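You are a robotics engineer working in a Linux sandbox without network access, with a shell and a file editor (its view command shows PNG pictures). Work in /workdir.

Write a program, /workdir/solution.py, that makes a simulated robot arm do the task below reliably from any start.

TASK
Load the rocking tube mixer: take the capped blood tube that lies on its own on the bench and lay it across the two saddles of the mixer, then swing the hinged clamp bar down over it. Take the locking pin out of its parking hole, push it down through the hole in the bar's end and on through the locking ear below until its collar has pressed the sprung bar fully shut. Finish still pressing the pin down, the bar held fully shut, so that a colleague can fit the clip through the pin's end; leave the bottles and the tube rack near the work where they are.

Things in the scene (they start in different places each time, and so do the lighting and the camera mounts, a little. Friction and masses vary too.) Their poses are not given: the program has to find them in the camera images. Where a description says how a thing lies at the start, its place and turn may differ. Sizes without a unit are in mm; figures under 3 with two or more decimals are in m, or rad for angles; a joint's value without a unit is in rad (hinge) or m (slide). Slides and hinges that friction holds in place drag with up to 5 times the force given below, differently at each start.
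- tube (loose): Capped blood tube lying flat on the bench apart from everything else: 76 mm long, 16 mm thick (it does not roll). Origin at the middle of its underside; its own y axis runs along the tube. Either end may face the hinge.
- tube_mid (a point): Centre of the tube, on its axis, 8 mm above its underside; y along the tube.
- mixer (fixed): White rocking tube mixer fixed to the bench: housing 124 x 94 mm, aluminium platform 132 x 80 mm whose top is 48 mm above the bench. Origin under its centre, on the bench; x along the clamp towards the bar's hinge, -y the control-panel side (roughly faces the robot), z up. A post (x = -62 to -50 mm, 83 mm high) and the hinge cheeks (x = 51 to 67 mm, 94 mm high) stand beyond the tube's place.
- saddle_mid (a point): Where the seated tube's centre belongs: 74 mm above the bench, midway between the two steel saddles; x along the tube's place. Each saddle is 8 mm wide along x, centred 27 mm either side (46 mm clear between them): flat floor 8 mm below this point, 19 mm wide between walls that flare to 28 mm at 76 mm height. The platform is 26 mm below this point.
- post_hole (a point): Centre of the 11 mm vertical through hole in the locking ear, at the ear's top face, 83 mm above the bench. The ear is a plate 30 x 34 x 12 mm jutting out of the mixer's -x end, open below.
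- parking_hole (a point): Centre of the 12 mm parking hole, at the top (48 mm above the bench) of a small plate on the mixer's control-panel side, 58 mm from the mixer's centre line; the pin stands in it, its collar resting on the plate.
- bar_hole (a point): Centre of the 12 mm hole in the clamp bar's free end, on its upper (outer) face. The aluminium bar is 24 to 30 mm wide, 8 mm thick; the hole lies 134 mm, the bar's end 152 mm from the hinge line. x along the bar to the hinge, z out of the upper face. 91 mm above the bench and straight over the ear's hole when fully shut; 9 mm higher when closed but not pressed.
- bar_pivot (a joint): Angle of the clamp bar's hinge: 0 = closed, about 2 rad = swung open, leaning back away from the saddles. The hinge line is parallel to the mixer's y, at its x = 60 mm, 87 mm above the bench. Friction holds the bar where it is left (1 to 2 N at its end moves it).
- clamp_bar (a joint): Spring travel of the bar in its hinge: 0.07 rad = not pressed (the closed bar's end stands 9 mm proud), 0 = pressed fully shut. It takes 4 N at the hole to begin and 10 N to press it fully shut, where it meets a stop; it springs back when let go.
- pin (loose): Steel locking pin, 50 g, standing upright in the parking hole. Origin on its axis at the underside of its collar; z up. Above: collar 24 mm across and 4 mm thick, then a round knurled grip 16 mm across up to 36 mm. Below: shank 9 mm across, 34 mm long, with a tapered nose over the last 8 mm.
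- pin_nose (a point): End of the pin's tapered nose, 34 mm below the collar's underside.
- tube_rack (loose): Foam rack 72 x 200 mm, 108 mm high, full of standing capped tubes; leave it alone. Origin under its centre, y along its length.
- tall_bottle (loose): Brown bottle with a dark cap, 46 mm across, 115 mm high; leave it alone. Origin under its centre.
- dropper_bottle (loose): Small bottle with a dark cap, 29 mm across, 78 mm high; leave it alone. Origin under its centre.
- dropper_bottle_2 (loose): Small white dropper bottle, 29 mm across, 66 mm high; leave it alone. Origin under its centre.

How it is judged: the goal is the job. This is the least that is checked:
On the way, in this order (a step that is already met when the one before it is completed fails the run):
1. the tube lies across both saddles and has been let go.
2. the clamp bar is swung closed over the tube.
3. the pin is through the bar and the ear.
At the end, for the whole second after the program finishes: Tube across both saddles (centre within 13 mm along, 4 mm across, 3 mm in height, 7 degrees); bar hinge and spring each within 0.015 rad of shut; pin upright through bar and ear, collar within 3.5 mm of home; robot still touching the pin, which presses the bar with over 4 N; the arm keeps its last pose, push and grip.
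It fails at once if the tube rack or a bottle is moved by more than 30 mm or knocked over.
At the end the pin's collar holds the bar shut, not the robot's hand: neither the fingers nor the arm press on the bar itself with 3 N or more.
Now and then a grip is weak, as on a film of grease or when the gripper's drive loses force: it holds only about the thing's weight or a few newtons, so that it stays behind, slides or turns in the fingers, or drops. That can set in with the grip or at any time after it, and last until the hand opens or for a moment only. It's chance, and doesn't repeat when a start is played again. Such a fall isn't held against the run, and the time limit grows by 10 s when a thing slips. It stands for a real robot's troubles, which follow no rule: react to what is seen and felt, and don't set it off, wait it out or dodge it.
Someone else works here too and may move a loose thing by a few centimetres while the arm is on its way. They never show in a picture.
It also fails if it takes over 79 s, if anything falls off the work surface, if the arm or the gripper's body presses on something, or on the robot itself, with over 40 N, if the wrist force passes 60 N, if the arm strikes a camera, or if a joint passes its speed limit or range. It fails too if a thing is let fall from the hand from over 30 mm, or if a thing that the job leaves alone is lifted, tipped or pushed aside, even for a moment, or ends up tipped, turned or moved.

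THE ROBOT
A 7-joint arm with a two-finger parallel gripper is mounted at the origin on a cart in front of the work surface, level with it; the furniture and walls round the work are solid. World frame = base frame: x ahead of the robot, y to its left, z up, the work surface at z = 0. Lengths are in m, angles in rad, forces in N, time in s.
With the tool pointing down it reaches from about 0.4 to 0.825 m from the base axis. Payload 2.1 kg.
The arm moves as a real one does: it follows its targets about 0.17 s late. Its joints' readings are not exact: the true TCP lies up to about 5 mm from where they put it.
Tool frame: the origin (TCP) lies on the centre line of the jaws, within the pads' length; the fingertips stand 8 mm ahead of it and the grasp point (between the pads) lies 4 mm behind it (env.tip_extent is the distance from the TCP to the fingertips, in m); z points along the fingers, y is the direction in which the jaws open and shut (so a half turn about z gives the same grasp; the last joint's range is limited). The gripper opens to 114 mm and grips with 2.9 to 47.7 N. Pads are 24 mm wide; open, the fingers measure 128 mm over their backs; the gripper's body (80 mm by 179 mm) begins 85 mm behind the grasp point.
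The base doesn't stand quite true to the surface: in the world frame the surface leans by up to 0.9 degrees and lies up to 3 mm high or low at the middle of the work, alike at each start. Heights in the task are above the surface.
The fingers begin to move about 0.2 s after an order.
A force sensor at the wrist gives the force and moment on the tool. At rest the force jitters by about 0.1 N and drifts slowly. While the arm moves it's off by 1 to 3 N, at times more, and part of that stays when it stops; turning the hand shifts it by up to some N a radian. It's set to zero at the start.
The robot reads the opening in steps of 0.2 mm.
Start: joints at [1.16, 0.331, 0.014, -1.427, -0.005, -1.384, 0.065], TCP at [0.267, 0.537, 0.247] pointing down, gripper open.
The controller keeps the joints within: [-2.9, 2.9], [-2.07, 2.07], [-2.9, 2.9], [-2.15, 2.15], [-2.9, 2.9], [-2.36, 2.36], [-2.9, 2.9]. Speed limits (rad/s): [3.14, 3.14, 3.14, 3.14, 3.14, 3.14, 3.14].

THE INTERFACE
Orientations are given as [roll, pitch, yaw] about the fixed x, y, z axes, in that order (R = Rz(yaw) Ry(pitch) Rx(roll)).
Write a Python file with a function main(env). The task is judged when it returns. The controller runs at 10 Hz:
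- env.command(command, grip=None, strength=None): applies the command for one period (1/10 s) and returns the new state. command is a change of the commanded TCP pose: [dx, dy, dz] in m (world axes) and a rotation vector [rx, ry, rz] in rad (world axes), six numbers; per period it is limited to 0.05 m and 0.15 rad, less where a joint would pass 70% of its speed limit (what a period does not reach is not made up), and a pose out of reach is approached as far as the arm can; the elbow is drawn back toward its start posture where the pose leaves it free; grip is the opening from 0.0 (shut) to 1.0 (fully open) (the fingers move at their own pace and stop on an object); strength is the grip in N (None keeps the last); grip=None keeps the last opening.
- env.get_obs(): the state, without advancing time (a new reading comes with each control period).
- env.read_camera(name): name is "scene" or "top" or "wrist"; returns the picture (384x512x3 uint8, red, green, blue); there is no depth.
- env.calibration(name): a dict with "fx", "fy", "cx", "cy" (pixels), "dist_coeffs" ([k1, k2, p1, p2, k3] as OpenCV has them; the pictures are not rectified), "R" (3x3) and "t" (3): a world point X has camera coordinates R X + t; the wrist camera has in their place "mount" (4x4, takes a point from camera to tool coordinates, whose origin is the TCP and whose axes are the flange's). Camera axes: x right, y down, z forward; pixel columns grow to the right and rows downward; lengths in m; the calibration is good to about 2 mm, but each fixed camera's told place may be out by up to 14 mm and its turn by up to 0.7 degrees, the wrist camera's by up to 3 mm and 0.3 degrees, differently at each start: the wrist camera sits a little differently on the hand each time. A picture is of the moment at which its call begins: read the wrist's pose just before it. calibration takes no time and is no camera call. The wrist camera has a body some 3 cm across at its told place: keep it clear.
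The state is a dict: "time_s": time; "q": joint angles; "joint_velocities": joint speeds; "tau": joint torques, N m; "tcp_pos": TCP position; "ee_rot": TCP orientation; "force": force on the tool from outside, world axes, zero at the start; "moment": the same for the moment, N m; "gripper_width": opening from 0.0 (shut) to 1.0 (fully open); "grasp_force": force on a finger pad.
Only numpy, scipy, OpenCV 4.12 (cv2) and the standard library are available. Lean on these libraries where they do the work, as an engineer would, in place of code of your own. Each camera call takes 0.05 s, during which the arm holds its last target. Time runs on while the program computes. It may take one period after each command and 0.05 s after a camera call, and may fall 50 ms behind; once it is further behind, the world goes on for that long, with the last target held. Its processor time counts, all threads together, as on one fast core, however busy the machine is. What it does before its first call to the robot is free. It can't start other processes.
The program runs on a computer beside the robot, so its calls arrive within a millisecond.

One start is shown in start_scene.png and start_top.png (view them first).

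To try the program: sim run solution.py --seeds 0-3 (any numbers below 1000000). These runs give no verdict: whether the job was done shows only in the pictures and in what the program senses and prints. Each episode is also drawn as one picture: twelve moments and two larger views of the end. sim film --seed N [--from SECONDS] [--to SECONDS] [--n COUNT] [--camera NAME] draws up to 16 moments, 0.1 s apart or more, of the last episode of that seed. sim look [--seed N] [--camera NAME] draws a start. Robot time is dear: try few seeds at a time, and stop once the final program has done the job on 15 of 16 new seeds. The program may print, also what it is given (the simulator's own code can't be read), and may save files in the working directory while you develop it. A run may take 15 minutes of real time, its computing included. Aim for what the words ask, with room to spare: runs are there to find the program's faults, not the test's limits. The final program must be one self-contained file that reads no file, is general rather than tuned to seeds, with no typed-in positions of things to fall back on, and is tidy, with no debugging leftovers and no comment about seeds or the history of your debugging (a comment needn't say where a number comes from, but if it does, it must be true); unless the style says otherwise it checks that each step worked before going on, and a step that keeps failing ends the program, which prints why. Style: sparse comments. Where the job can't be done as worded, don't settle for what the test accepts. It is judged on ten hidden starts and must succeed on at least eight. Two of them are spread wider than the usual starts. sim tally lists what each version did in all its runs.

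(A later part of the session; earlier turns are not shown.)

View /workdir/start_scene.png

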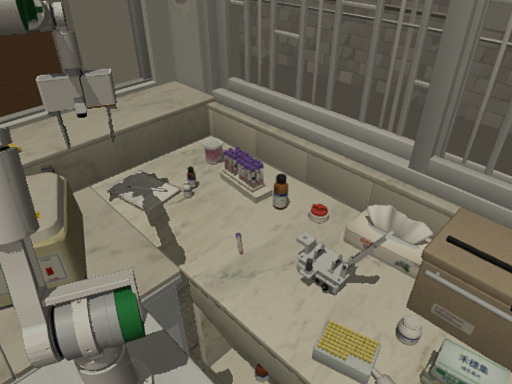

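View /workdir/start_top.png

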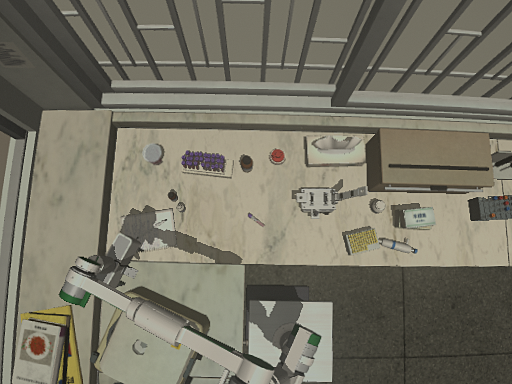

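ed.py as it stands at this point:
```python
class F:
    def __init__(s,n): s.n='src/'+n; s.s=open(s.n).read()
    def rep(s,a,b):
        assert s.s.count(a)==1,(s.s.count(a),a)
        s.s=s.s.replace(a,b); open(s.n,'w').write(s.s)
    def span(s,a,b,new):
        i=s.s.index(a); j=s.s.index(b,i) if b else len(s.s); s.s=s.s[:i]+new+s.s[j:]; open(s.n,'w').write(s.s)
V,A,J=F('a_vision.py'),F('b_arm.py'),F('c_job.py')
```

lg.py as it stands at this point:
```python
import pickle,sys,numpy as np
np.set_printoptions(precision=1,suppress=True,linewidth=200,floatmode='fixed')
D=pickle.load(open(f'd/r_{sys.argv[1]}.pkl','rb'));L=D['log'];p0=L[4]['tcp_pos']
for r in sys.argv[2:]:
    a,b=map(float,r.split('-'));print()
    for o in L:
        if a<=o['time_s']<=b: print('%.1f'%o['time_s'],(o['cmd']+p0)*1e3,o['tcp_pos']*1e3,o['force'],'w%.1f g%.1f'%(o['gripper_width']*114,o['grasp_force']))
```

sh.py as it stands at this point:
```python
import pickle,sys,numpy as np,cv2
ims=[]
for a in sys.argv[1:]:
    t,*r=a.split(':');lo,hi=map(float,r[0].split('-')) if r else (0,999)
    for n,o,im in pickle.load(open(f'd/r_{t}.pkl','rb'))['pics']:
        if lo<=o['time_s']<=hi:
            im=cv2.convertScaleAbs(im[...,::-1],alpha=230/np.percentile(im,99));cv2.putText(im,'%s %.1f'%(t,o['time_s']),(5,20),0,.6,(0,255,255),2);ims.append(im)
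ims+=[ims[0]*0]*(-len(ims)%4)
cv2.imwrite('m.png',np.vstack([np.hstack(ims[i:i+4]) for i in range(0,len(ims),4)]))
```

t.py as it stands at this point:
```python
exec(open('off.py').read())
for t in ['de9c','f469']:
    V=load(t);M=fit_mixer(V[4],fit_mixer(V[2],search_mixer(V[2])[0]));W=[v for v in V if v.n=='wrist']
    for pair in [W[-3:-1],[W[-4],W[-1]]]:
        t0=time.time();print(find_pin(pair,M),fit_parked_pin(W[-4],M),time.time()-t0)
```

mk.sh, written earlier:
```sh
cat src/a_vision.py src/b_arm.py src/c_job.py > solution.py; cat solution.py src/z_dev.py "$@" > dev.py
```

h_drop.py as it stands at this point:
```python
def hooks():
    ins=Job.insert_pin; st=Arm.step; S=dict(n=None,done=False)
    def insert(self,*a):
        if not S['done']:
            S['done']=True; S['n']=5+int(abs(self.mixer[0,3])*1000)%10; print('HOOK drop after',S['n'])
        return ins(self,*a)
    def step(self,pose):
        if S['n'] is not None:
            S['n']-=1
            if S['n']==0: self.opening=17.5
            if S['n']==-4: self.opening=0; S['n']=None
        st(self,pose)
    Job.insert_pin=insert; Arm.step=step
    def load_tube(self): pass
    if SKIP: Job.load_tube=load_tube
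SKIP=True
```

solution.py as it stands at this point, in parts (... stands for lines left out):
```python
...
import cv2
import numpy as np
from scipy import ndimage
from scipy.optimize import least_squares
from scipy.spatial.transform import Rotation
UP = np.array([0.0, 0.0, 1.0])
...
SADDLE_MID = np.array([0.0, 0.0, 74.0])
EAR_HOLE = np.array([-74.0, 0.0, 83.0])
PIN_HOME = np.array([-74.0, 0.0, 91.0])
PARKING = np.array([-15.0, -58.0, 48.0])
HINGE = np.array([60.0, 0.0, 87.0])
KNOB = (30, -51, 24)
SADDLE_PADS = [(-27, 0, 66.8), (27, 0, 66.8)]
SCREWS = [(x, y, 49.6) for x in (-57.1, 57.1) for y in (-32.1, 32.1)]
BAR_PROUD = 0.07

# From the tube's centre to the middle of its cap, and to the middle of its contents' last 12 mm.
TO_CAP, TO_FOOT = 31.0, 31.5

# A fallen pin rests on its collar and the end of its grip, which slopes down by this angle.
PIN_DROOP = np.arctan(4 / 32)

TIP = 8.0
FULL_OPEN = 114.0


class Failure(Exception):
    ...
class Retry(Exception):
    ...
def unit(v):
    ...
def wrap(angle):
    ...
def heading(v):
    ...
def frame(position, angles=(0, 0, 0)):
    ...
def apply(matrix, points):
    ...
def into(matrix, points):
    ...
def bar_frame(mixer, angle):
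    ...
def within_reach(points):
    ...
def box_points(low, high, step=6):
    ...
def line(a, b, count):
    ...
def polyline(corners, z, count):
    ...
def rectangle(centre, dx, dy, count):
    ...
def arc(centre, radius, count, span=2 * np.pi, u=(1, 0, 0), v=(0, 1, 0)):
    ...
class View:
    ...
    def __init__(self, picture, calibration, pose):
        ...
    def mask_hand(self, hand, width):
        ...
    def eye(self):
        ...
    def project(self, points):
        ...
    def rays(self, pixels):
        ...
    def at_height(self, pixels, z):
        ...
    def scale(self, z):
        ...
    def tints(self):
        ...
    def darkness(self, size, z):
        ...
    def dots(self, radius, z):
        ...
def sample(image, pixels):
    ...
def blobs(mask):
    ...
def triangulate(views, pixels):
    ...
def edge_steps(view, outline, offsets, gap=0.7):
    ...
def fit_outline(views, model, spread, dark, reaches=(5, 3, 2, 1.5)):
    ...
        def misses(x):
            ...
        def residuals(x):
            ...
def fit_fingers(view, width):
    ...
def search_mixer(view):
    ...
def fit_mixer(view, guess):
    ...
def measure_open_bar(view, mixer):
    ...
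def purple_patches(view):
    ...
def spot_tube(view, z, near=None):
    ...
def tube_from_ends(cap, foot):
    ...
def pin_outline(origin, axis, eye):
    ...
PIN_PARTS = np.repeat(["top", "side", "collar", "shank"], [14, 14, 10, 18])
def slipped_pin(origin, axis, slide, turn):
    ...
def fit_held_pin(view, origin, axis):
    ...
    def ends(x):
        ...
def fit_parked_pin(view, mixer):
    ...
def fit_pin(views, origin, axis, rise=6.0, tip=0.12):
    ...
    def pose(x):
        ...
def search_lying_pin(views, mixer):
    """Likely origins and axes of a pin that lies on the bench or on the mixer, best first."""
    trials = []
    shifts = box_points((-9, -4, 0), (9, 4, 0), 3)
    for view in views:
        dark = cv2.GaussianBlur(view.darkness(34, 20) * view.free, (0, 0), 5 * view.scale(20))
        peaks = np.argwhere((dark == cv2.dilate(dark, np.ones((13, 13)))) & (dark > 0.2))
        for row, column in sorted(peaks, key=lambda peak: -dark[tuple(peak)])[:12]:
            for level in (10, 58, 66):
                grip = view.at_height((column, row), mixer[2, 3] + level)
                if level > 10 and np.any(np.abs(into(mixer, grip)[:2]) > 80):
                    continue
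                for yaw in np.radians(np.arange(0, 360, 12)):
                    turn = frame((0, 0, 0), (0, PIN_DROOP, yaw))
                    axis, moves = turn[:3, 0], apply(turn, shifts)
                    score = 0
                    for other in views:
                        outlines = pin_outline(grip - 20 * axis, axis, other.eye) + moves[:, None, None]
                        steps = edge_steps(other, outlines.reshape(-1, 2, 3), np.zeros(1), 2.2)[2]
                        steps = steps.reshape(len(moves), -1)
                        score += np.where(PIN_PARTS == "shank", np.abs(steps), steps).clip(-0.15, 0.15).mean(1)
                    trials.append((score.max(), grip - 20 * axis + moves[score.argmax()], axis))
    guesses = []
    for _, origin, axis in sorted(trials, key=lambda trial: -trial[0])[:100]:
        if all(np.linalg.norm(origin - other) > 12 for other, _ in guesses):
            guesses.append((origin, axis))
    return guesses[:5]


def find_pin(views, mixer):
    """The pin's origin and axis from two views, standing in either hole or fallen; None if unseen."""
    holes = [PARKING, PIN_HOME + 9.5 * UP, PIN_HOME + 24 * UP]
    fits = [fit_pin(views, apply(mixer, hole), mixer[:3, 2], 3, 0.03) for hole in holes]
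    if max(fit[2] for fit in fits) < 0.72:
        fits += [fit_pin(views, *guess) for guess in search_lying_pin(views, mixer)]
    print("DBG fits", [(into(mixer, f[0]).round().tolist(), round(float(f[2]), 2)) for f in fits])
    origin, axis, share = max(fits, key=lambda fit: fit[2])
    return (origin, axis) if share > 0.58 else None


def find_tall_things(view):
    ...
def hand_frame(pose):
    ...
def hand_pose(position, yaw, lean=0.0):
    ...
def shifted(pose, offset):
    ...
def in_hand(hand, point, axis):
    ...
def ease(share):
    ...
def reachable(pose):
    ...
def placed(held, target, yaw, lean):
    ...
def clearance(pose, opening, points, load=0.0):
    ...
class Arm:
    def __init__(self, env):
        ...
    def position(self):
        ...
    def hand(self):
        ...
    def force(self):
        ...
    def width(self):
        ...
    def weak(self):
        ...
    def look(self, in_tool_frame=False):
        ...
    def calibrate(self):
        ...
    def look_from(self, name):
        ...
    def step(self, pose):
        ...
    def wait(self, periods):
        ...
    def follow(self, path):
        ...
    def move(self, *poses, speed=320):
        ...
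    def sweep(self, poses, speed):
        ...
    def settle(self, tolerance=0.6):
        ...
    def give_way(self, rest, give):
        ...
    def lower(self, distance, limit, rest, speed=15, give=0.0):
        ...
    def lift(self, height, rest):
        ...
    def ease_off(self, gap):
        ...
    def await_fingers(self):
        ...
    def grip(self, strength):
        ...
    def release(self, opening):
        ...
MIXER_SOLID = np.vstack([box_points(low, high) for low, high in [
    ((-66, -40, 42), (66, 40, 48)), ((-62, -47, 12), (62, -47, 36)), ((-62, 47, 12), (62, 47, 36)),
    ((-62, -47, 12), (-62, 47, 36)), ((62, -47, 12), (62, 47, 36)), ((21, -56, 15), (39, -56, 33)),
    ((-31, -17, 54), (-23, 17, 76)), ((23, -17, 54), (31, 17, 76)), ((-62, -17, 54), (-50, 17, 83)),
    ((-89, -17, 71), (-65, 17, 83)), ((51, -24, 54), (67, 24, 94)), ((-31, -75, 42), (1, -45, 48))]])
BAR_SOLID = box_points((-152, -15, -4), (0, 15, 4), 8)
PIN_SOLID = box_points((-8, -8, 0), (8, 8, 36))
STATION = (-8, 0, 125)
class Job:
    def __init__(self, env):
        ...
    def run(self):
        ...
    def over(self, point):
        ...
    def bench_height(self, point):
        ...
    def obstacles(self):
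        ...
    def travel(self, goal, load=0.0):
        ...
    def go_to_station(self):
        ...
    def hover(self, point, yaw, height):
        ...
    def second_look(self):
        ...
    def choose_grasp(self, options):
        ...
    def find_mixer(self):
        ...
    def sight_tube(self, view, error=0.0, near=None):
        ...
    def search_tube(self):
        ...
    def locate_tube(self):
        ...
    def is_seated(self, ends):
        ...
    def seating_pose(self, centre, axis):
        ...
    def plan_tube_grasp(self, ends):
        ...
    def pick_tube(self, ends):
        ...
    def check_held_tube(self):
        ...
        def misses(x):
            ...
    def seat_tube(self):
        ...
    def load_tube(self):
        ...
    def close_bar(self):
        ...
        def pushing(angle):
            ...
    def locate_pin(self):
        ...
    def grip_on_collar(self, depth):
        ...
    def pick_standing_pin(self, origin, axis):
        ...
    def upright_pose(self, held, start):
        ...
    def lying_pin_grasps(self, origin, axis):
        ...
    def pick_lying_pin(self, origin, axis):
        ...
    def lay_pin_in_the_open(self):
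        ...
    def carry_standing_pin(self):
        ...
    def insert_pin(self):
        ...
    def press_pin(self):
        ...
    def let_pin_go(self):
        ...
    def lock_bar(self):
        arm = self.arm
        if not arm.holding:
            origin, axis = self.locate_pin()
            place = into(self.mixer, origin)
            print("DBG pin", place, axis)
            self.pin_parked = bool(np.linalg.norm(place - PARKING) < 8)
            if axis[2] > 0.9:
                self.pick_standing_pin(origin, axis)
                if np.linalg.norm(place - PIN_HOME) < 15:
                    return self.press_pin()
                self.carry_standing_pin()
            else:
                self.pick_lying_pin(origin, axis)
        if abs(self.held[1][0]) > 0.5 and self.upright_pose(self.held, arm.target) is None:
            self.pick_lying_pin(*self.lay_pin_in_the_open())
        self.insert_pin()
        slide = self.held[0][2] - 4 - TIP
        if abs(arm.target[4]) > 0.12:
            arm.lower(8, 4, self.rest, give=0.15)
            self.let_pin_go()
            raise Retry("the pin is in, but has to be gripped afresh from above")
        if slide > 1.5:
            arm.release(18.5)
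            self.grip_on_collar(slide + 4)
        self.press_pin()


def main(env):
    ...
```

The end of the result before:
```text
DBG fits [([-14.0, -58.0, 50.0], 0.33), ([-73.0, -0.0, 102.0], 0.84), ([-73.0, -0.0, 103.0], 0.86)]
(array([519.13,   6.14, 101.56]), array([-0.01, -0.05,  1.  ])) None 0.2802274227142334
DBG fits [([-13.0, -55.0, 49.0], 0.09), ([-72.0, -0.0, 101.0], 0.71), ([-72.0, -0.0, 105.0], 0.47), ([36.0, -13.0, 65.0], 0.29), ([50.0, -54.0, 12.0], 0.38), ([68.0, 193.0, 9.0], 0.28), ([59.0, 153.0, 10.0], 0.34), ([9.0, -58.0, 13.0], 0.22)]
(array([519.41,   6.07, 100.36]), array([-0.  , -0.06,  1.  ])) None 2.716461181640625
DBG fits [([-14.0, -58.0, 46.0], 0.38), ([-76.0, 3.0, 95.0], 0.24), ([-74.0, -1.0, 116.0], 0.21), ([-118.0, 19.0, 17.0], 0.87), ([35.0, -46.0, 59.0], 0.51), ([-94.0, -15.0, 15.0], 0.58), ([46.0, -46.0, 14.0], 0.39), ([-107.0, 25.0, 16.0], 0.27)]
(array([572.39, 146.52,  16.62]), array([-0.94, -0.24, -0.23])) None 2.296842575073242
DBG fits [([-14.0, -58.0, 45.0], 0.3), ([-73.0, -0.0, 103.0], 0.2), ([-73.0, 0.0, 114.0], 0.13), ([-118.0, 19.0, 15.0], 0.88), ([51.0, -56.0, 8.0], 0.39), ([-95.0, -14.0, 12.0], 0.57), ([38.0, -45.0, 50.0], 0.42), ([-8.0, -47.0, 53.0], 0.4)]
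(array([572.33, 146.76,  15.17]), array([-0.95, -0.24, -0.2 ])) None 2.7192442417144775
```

```bash
cd /workdir; python3 - <<'E'
from ed import *
V.rep("if share > 0.58","if share > 0.66")
V.rep("np.arange(0, 360, 12)","np.arange(0, 360, 15)")
V.rep("# A fallen pin rests on its collar and the end of its grip, which slopes down by this angle.\nPIN_DROOP = np.arctan(4 / 32)","# A fallen pin rests on its collar and the end of its grip, which slopes down by about this angle.\nPIN_DROOP = 0.17")
J.rep('''            raise Retry("the pin is in, but has to be gripped afresh from above")''','''            return self.lock_bar()''')
J.rep('''        if abs(arm.target[4]) > 0.12:
''','''        if abs(arm.target[4]) > 0.12:
            # A leaning hand cannot press squarely: leave the pin in the bar and take it from above.
''')
E
sed -i 's/insert_pin/carry_standing_pin/g; s/5+int(abs(self.mixer\[0,3\])\*1000)%10/10+int(abs(self.mixer[0,3])*1000)%4/' h_drop.py
sh mk.sh h_drop.py; sim run dev.py --seeds 12-15
```

```text
seed 12: ran (42.38 s, 0.28 s of it while the program computed)
  peaks (forces smoothed over 0.04 s; joint_speed as a share of its limit): {'wrist_N': 21.67, 'joint_speed': 0.38}
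  printed:
    tag 2972
    5.2 find mixer: done
    5.2 load tube: done
    11.2 DBG bar 1.9400000000000004 True 0.48949563649610184
    11.7 close bar: done
    13.7 DBG pin [-15.09 -57.89  48.  ] [-0.01  0.    1.  ]
    17.1 DBG collar True 0.10375666841453324
    17.5 HOOK drop after 10
    19.5 lock bar: it slipped out of the fingers
    23.5 DBG fits [([-14.0, -57.0, 48.0], 0.96), ([-73.0, 2.0, 99.0], 0.2), ([-74.0, -1.0, 119.0], 0.18)]
    23.5 DBG pin [-14.34 -56.63  48.33] [-0.02  0.04  1.  ]
    26.6 DBG collar True 0.5438932734830644
    28.0 lock bar: the grip went weak
    30.3 DBG pin [-15.48 -57.52  47.99] [-0.01  0.    1.  ]
    33.7 DBG collar True -0.08159826804731551
    36.2 DBG held [-2.93 -0.07] [-2.79 -0.06] 44.92243420507293
    39.0 DBG insert False 13.443551086279072 [-0.15 -0.21  0.09]
    41.1 pressing with 22 N, -0.3 mm from the expected height
    41.1 lock bar: done
seed 13: ran (18.2 s, 0.1 s of it while the program computed)
  peaks (forces smoothed over 0.04 s; joint_speed as a share of its limit): {'wrist_N': 51.89, 'joint_speed': 0.48}; upsets: ['tube was moved 32 mm at 1.5 s']
  printed:
    tag 05e2
    5.0 find mixer: done
    5.0 load tube: done
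    11.8 DBG bar 2.1200000000000006 False 0.004399213217553211
    13.8 close bar: the fingers missed the bar
    15.9 close bar: the hand met something on its way
    16.9 close bar: the hand met something on its way
    16.9 Stopped: 'close bar' failed 3 times
seed 14: ran (35.13 s, 0.33 s of it while the program computed)
  peaks (forces smoothed over 0.04 s; joint_speed as a share of its limit): {'wrist_N': 21.88, 'joint_speed': 0.52}
  printed:
    tag 4d04
    4.9 find mixer: done
    4.9 load tube: done
    10.8 DBG bar 2.1000000000000005 True 0.7263716887969309
    11.3 close bar: done
    13.3 DBG pin [-14.99 -58.31  48.  ] [-0.01 -0.    1.  ]
    16.7 DBG collar True -0.5315319714526581
    17.1 HOOK drop after 11
    19.1 lock bar: it slipped out of the fingers
    23.1 DBG fits [([-14.0, -58.0, 49.0], 0.96), ([-73.0, 0.0, 100.0], 0.21), ([-75.0, -2.0, 114.0], 0.11)]
    23.1 DBG pin [-14.5  -57.51  48.82] [-0.03  0.02  1.  ]
    26.2 DBG collar True 0.3067868091867183
    28.7 DBG held [-2.66 -0.05] [-2.64 -0.06] 46.10697405296378
    31.7 DBG insert False 13.319796421459586 [-0.07  0.02  0.11]
    33.8 pressing with 22 N, -0.3 mm from the expected height
    33.8 lock bar: done
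seed 15: ran (64.94 s, 2.94 s of it while the program computed)
  peaks (forces smoothed over 0.04 s; joint_speed as a share of its limit): {'wrist_N': 22.58, 'joint_speed': 0.55}
  printed:
    tag 6016
    5.1 find mixer: done
    5.1 load tube: done
    10.8 DBG bar 1.9700000000000004 True 1.0597791404605488
    11.3 close bar: done
    13.2 DBG pin [-15.08 -58.25  48.  ] [-0.01  0.    1.  ]
    16.6 DBG collar True -0.13240522782646025
    17.0 HOOK drop after 13
    19.3 lock bar: it slipped out of the fingers
    25.0 DBG fits [([-16.0, -59.0, 50.0], 0.36), ([-74.0, 1.0, 101.0], 0.2), ([-71.0, 2.0, 114.0], 0.14), ([-148.0, -75.0, 13.0], 0.93), ([151.0, -84.0, 6.0], 0.45), ([-108.0, -65.0, 12.0], 0.61), ([51.0, -41.0, 11.0], 0.29), ([-37.0, -11.0, 53.0], 0.49)]
    25.0 DBG pin [-147.83  -75.47   13.49] [-0.02 -0.98 -0.18]
    27.1 DBG lying [-147.86  -75.48   13.39] [-0.02 -0.99 -0.17] [464.67  52.95  10.89   1.55   0.3 ] [ 0.98 -4.57  0.18] 0.5892857142857143
    40.0 DBG fits [([-15.0, -58.0, 48.0], 0.0), ([-74.0, -0.0, 101.0], 0.0), ([-74.0, -0.0, 115.0], 0.0), ([-185.0, -90.0, 17.0], 0.84), ([-225.0, -101.0, 21.0], 0.3), ([-98.0, 16.0, 11.0], 0.26), ([-195.0, -78.0, 15.0], 0.3), ([-189.0, -111.0, 25.0], 0.27)]
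    41.8 DBG lying [-184.81  -89.59   13.39] [ 0.06  0.98 -0.17] [464.39 135.77  13.53  -1.63  -0.7 ] [ 1.35 -0.78  0.18] 0.7857142857142857
    49.8 DBG insert False 14.003276881348299 [ 0.97  0.16 -0.06]
    57.8 DBG fits [([-17.0, -58.0, 52.0], 0.36), ([-72.0, 0.0, 101.0], 0.96), ([-72.0, -0.0, 104.0], 0.82)]
    57.8 DBG pin [-72.33   0.47 100.69] [-0.05 -0.04  1.  ]
    61.2 DBG collar True 0.8551100601453498
    63.6 pressing with 22 N, +0.8 mm from the expected height
    63.6 lock bar: done
seed 12 drawn, picture: /workdir/pics/film_19_12.png
seed 13 drawn, picture: /workdir/pics/film_19_13.png
seed 14 drawn, picture: /workdir/pics/film_19_14.png
seed 15 drawn, picture: /workdir/pics/film_19_15.png
4 run
```

```bash
cd /workdir; python3 lg.py 05e2 6.8-8.6 10.6-12 15-16; python3 lg.py 2972 26.8-28; python3 sh.py 05e2:2-20 6016:21-60
```

View /workdir/m.png

```text

6.8 [ 573.3 -289.1  204.5] [ 573.4 -289.8  227.1] [ 0.2 -0.7  0.5] w0.5 g0.0
7.0 [ 573.3 -289.1  195.4] [ 574.9 -290.6  214.9] [-0.2  0.0 -0.4] w0.5 g0.0
7.0 [ 573.3 -289.1  193.3] [ 574.8 -290.4  207.5] [ 0.4  0.1 14.9] w0.5 g7.2
7.2 [ 573.3 -289.1  193.3] [ 575.0 -290.4  207.1] [-4.3  4.8 28.0] w0.5 g14.0
7.2 [ 573.3 -289.1  193.3] [ 575.0 -290.5  207.0] [-5.9  5.5 29.7] w0.5 g14.8
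7.3 [ 573.2 -288.3  193.4] [ 575.0 -290.5  207.0] [-6.1  5.6 29.8] w0.5 g14.9
7.5 [ 572.9 -286.2  193.7] [ 575.0 -290.5  207.0] [-5.9  5.1 29.5] w0.5 g14.7
7.5 [ 572.3 -282.9  194.2] [ 575.0 -290.4  207.0] [-4.9  3.5 28.2] w0.5 g14.0
7.7 [ 571.5 -278.3  194.9] [ 574.9 -290.3  207.0] [-2.7  1.9 25.5] w0.5 g12.6
7.8 [ 570.6 -272.6  195.7] [ 574.8 -290.3  207.1] [-0.2 -0.2 22.4] w0.5 g11.0
7.8 [ 569.4 -265.8  196.7] [ 574.7 -290.2  207.0] [ 1.5 -1.8 19.8] w0.5 g9.8
8.0 [ 568.1 -258.1  197.8] [ 574.6 -289.9  207.1] [ 5.5 -8.8 13.6] w0.5 g6.6
8.1 [ 566.7 -249.6  199.1] [ 571.1 -283.6  206.0] [ 5.2 -9.6  5.8] w0.5 g0.0
8.2 [ 565.1 -240.2  200.5] [ 569.0 -258.4  196.4] [ 3.1 -0.6 -1.5] w0.5 g0.0
8.2 [ 563.5 -230.2  202.0] [ 567.3 -250.5  198.1] [ 1.5 -2.2  1.2] w0.5 g1.7
8.3 [ 561.7 -219.6  203.6] [ 564.6 -244.3  201.1] [ 2.3 -3.8  2.3] w0.5 g1.8
8.4 [ 559.8 -208.5  205.4] [ 562.8 -233.0  203.9] [ 2.2 -3.2  3.1] w0.5 g1.7
8.6 [ 557.9 -197.0  207.6] [ 560.3 -221.0  205.3] [ 1.4 -2.7  2.2] w0.5 g1.4

10.7 [538.2 -68.0  95.4] [539.0 -69.7 100.2] [-2.4 -1.4 10.4] w0.5 g5.2
10.8 [538.2 -68.0  95.4] [539.2 -69.7  99.1] [-2.7 -1.1 11.8] w0.5 g5.9
10.8 [538.2 -68.0  94.2] [539.3 -69.6  98.7] [-3.1 -0.7 13.1] w0.5 g6.6
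10.9 [538.2 -68.0  93.1] [539.5 -69.6  98.6] [-3.7 -0.5 15.8] w0.5 g7.8
11.1 [538.2 -68.0  92.0] [539.8 -69.6  98.5] [-4.6 -0.2 18.6] w0.5 g9.3
11.2 [538.2 -68.0  90.9] [540.0 -69.5  98.3] [-5.4  0.2 21.7] w0.5 g10.9
11.2 [538.2 -68.0  89.8] [540.2 -69.5  98.2] [-6.4  0.5 25.0] w0.5 g12.5
11.3 [538.2 -68.0  88.7] [540.4 -69.5  98.0] [-7.3  0.9 28.4] w0.5 g14.2
11.4 [538.2 -68.0  87.6] [540.6 -69.4  97.9] [-8.2  1.2 31.6] w0.5 g15.8
11.6 [538.2 -68.0  86.5] [540.8 -69.4  97.7] [-9.3  1.2 34.8] w0.5 g17.4
11.7 [538.2 -68.0  85.4] [541.0 -69.4  97.7] [-9.9  1.3 36.0] w0.5 g18.1
11.8 [538.2 -68.0  85.4] [541.0 -69.4  97.7] [-10.0   1.4  35.8] w0.5 g18.0
11.8 [538.2 -68.0  85.4] [541.0 -69.4  97.7] [-10.2   1.4  35.8] w0.5 g18.0
11.9 [538.2 -68.0  89.7] [541.0 -69.4  97.7] [-10.0   1.3  35.7] w0.5 g17.9

15.0 [ 576.9 -309.1  250.2] [ 572.7 -299.2  270.4] [ 0.8 -0.3  0.2] w0.5 g0.0
15.1 [ 576.9 -309.1  231.9] [ 575.4 -308.0  259.9] [-0.4 -0.9  0.6] w0.5 g0.0
15.2 [ 576.9 -309.1  212.7] [ 577.9 -311.0  245.2] [-0.3 -0.9 -0.4] w0.5 g0.0
15.3 [ 576.9 -309.1  195.5] [ 578.7 -311.4  227.2] [ 0.4 -0.4  0.6] w0.5 g0.0
15.4 [ 576.9 -309.1  182.9] [ 579.2 -310.8  209.5] [ 0.5  0.4 -0.0] w0.5 g0.0
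15.5 [ 576.9 -309.1  177.5] [ 579.4 -310.7  207.5] [-8.2  6.7 38.3] w0.5 g19.3
15.6 [ 576.9 -309.1  182.9] [ 579.3 -310.7  207.4] [-10.4   9.6  44.8] w0.5 g22.5
15.7 [ 576.9 -309.1  195.5] [ 579.4 -310.7  207.5] [-10.8   8.7  38.2] w0.5 g19.2
15.8 [ 576.9 -309.1  212.7] [ 579.4 -310.7  207.5] [-7.5  5.9 31.7] w0.5 g15.9
15.9 [ 576.9 -309.1  231.9] [ 579.5 -310.4  208.3] [-0.2 -2.0 -0.6] w0.5 g0.0
16.0 [ 576.9 -309.1  227.5] [ 576.9 -308.3  216.6] [0.1 0.1 0.1] w0.5 g0.0

26.9 [458.7  37.9  60.2] [459.3  36.3  58.7] [ 0.3 -0.2  6.0] w15.1 g50.0
27.0 [458.7  37.9  60.2] [459.3  36.3  58.7] [0.4 0.0 5.6] w15.1 g50.0
27.1 [458.7  37.9  62.0] [459.3  36.3  58.8] [0.8 0.2 5.4] w15.5 g19.6
27.2 [458.7  37.9  65.0] [457.8  36.1  59.1] [0.1 0.0 1.0] w15.5 g15.4
27.3 [458.7  37.9  62.6] [457.0  36.1  60.5] [ 1.0 -0.2 -0.4] w15.5 g16.0
27.4 [458.7  37.9  60.2] [457.1  36.1  61.1] [ 0.5 -0.1 -0.3] w15.5 g16.0
27.5 [458.7  37.9  60.2] [457.6  36.2  61.1] [-0.3  0.1 -0.4] w15.5 g16.0
27.6 [458.7  37.9  60.2] [458.4  36.3  61.1] [-0.1  0.1 -0.5] w15.5 g16.0
27.7 [458.7  37.9  60.2] [458.8  36.3  61.1] [-0.2 -0.0 -0.5] w15.5 g16.0
27.8 [458.7  37.9  60.2] [458.9  36.4  61.1] [-0.1 -0.0 -0.3] w15.5 g16.0
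27.9 [458.7  37.9  60.2] [459.0  36.3  61.0] [-0.3 -0.2  0.1] w23.2 g0.0
```

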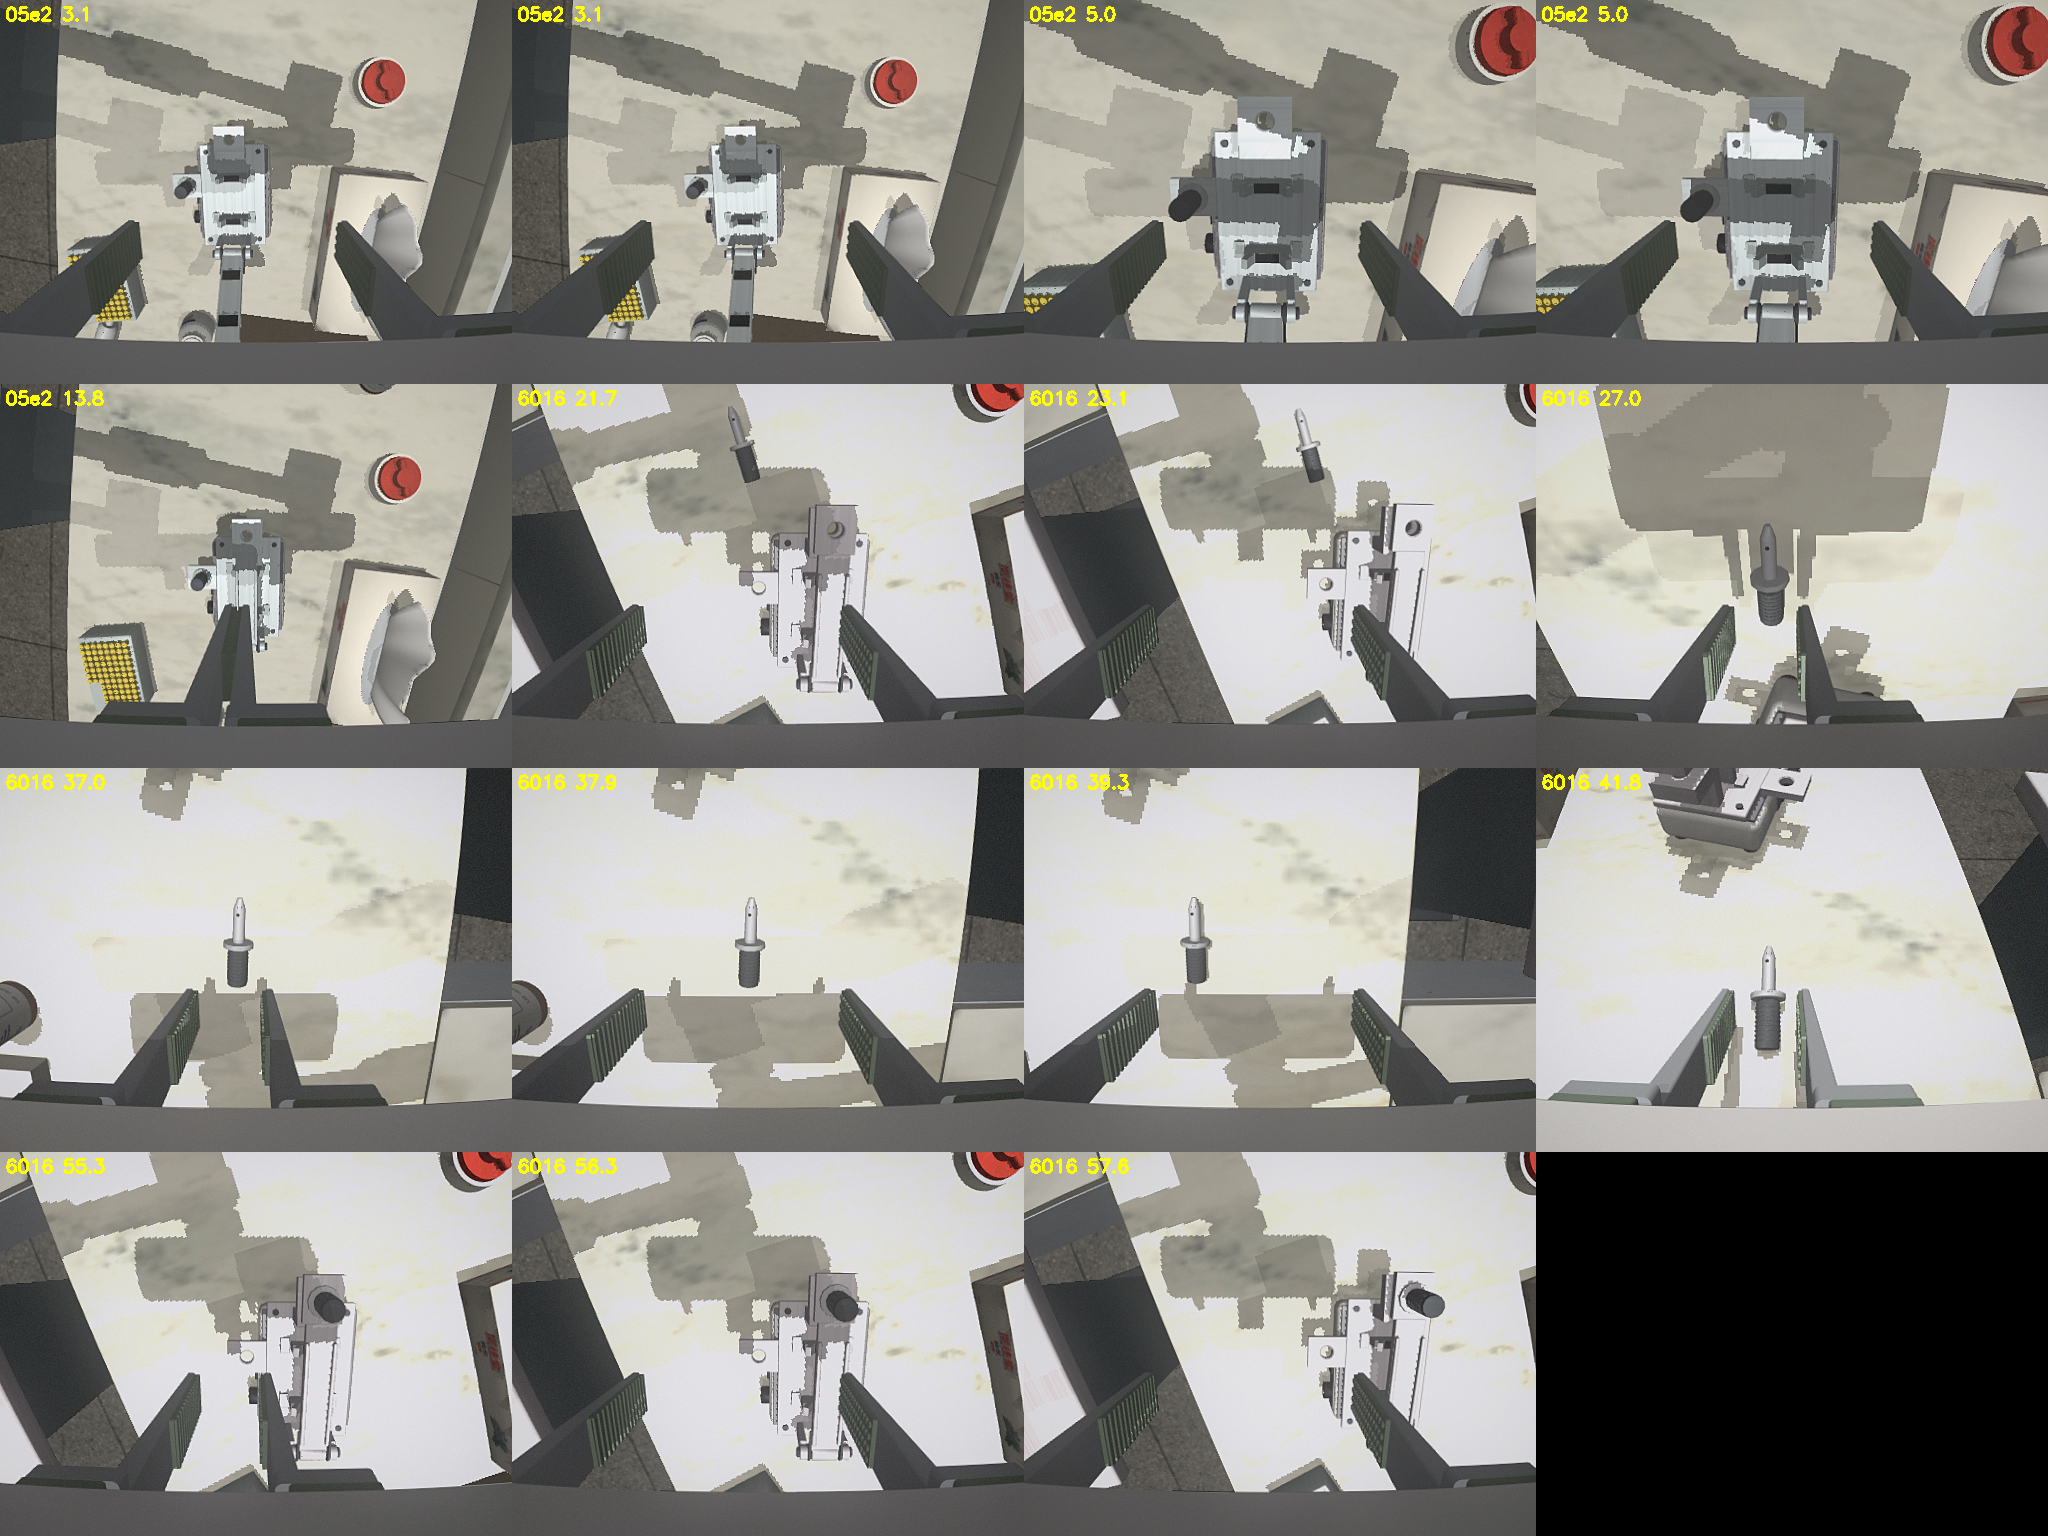

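```bash
cd /workdir; cat > t.py <<'E'
exec(open('off.py').read())
import glob
for f in sorted(glob.glob('d/r_*')):
    t=f[4:8];V=load(t);M0=fit_mixer(V[2],search_mixer(V[2])[0]);a=measure_open_bar(V[2],M0);M=fit_mixer(V[4],M0)
    L=pickle.load(open(f,'rb'))['log'];P=into(M,np.array([o['tcp_pos'] for o in L])*1e3);F=np.array([o['force'] for o in L])@M[:3,0];i=P[:,0].argmax()
    j=i+np.argmax(F[i:]-F[i]>1.8);print(t,show(M),round(a,2),apply(bar_frame(np.eye(4),a),(-152,0,4))+(12,0,0),P[j-1:j+1,0],F[j:j+3])
D=pickle.load(open('d/a0.pkl','rb'));s=fixed(D['scene'],D['cal']['scene']);t=fixed(D['top'],D['cal']['top'])
print(triangulate([s,t],[np.array([(857,483),(694,443),(737,396)])/2,(np.array([(1793,374),(1638,335),(1655,285)])-(1024,0))/2]))
E
python3 t.py
```

```text
05e2 [ 546.49 -110.37   -1.23    0.79   -0.05  -80.66] 2.12 [154.76   0.   214.56] [203.3  203.75] [ 0.46 -0.35 -7.95]
0704 [492.84  -6.05  -1.52   0.45   0.11 -94.21] 2.07 [148.28   0.   218.54] [139.5  137.28] [4.35 6.07 4.83]
25f0 [550.58 -71.86  -1.36   0.72   0.12 -89.9 ] 2.13 [156.03   0.   213.72] [147.23 143.96] [3.58 6.19 7.53]
2972 [ 511.53    8.16   -0.92    0.84    0.03 -103.78] 1.94 [130.58   0.   227.31] [128.64 124.02] [3.09 7.55 6.82]
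3dd5 [495.05 -56.85  -1.9    0.61  -0.54 -69.07] 2.03 [142.96   0.   221.48] [144.07 135.17] [1.99 3.16 3.14]
49fe [ 591.46   47.06    0.      0.56    0.04 -105.18] 2.04 [144.3    0.   220.76] [145.91 139.13] [4.3  7.83 8.17]
4d04 [565.32  63.13  -0.28   0.68  -0.06 -70.01] 2.1 [152.19   0.   216.19] [144.95 139.73] [3.49 3.67 3.18]
59d1 [ 531.48  -66.28   -1.71    0.33   -0.56 -110.67] 2.01 [140.25   0.   222.87] [139.33 134.  ] [3.4  4.13 2.68]
5c27 [503.58  44.98  -2.15   0.65  -0.58 -77.94] 2.02 [141.61   0.   222.18] [140.14 134.4 ] [4.27 6.41 7.42]
5f2e [574.26 149.26   0.33   0.18  -0.72 -71.21] 2.03 [142.96   0.   221.48] [134.6  129.83] [2.05 2.76 1.93]
6016 [ 490.8   -89.77   -2.09    0.34    0.04 -108.02] 1.97 [134.77   0.   225.49] [132.74 127.3 ] [2.14 3.72 2.38]
8641 [ 470.7    33.46   -2.71    0.42   -0.01 -109.48] 1.98 [136.15   0.   224.86] [139.28 129.75] [7.67 9.09 7.67]
c36a [ 562.62  -35.21   -0.52    0.78   -0.05 -107.88] 1.96 [133.38   0.   226.11] [126.18 121.9 ] [4.94 3.55 2.92]
de9c [545.03 -61.89  -0.87   0.76  -0.14 -70.56] 2.18 [162.26   0.   209.37] [155.95 151.48] [4.76 6.09 6.96]
f469 [ 514.17   42.36   -0.48    0.8     0.04 -110.  ] 1.93 [129.18   0.   227.89] [128.42 125.17] [5.13 7.16 6.76]
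ff1d [ 573.8   -28.5     0.17    0.48    0.1  -105.53] 2.03 [142.96   0.   221.48] [142.6  136.46] [3.59 6.67 8.59]
[[ 577.04 -301.27  192.47]
 [ 687.67  -59.03   42.13]
 [ 766.32  -80.54   92.88]]
```

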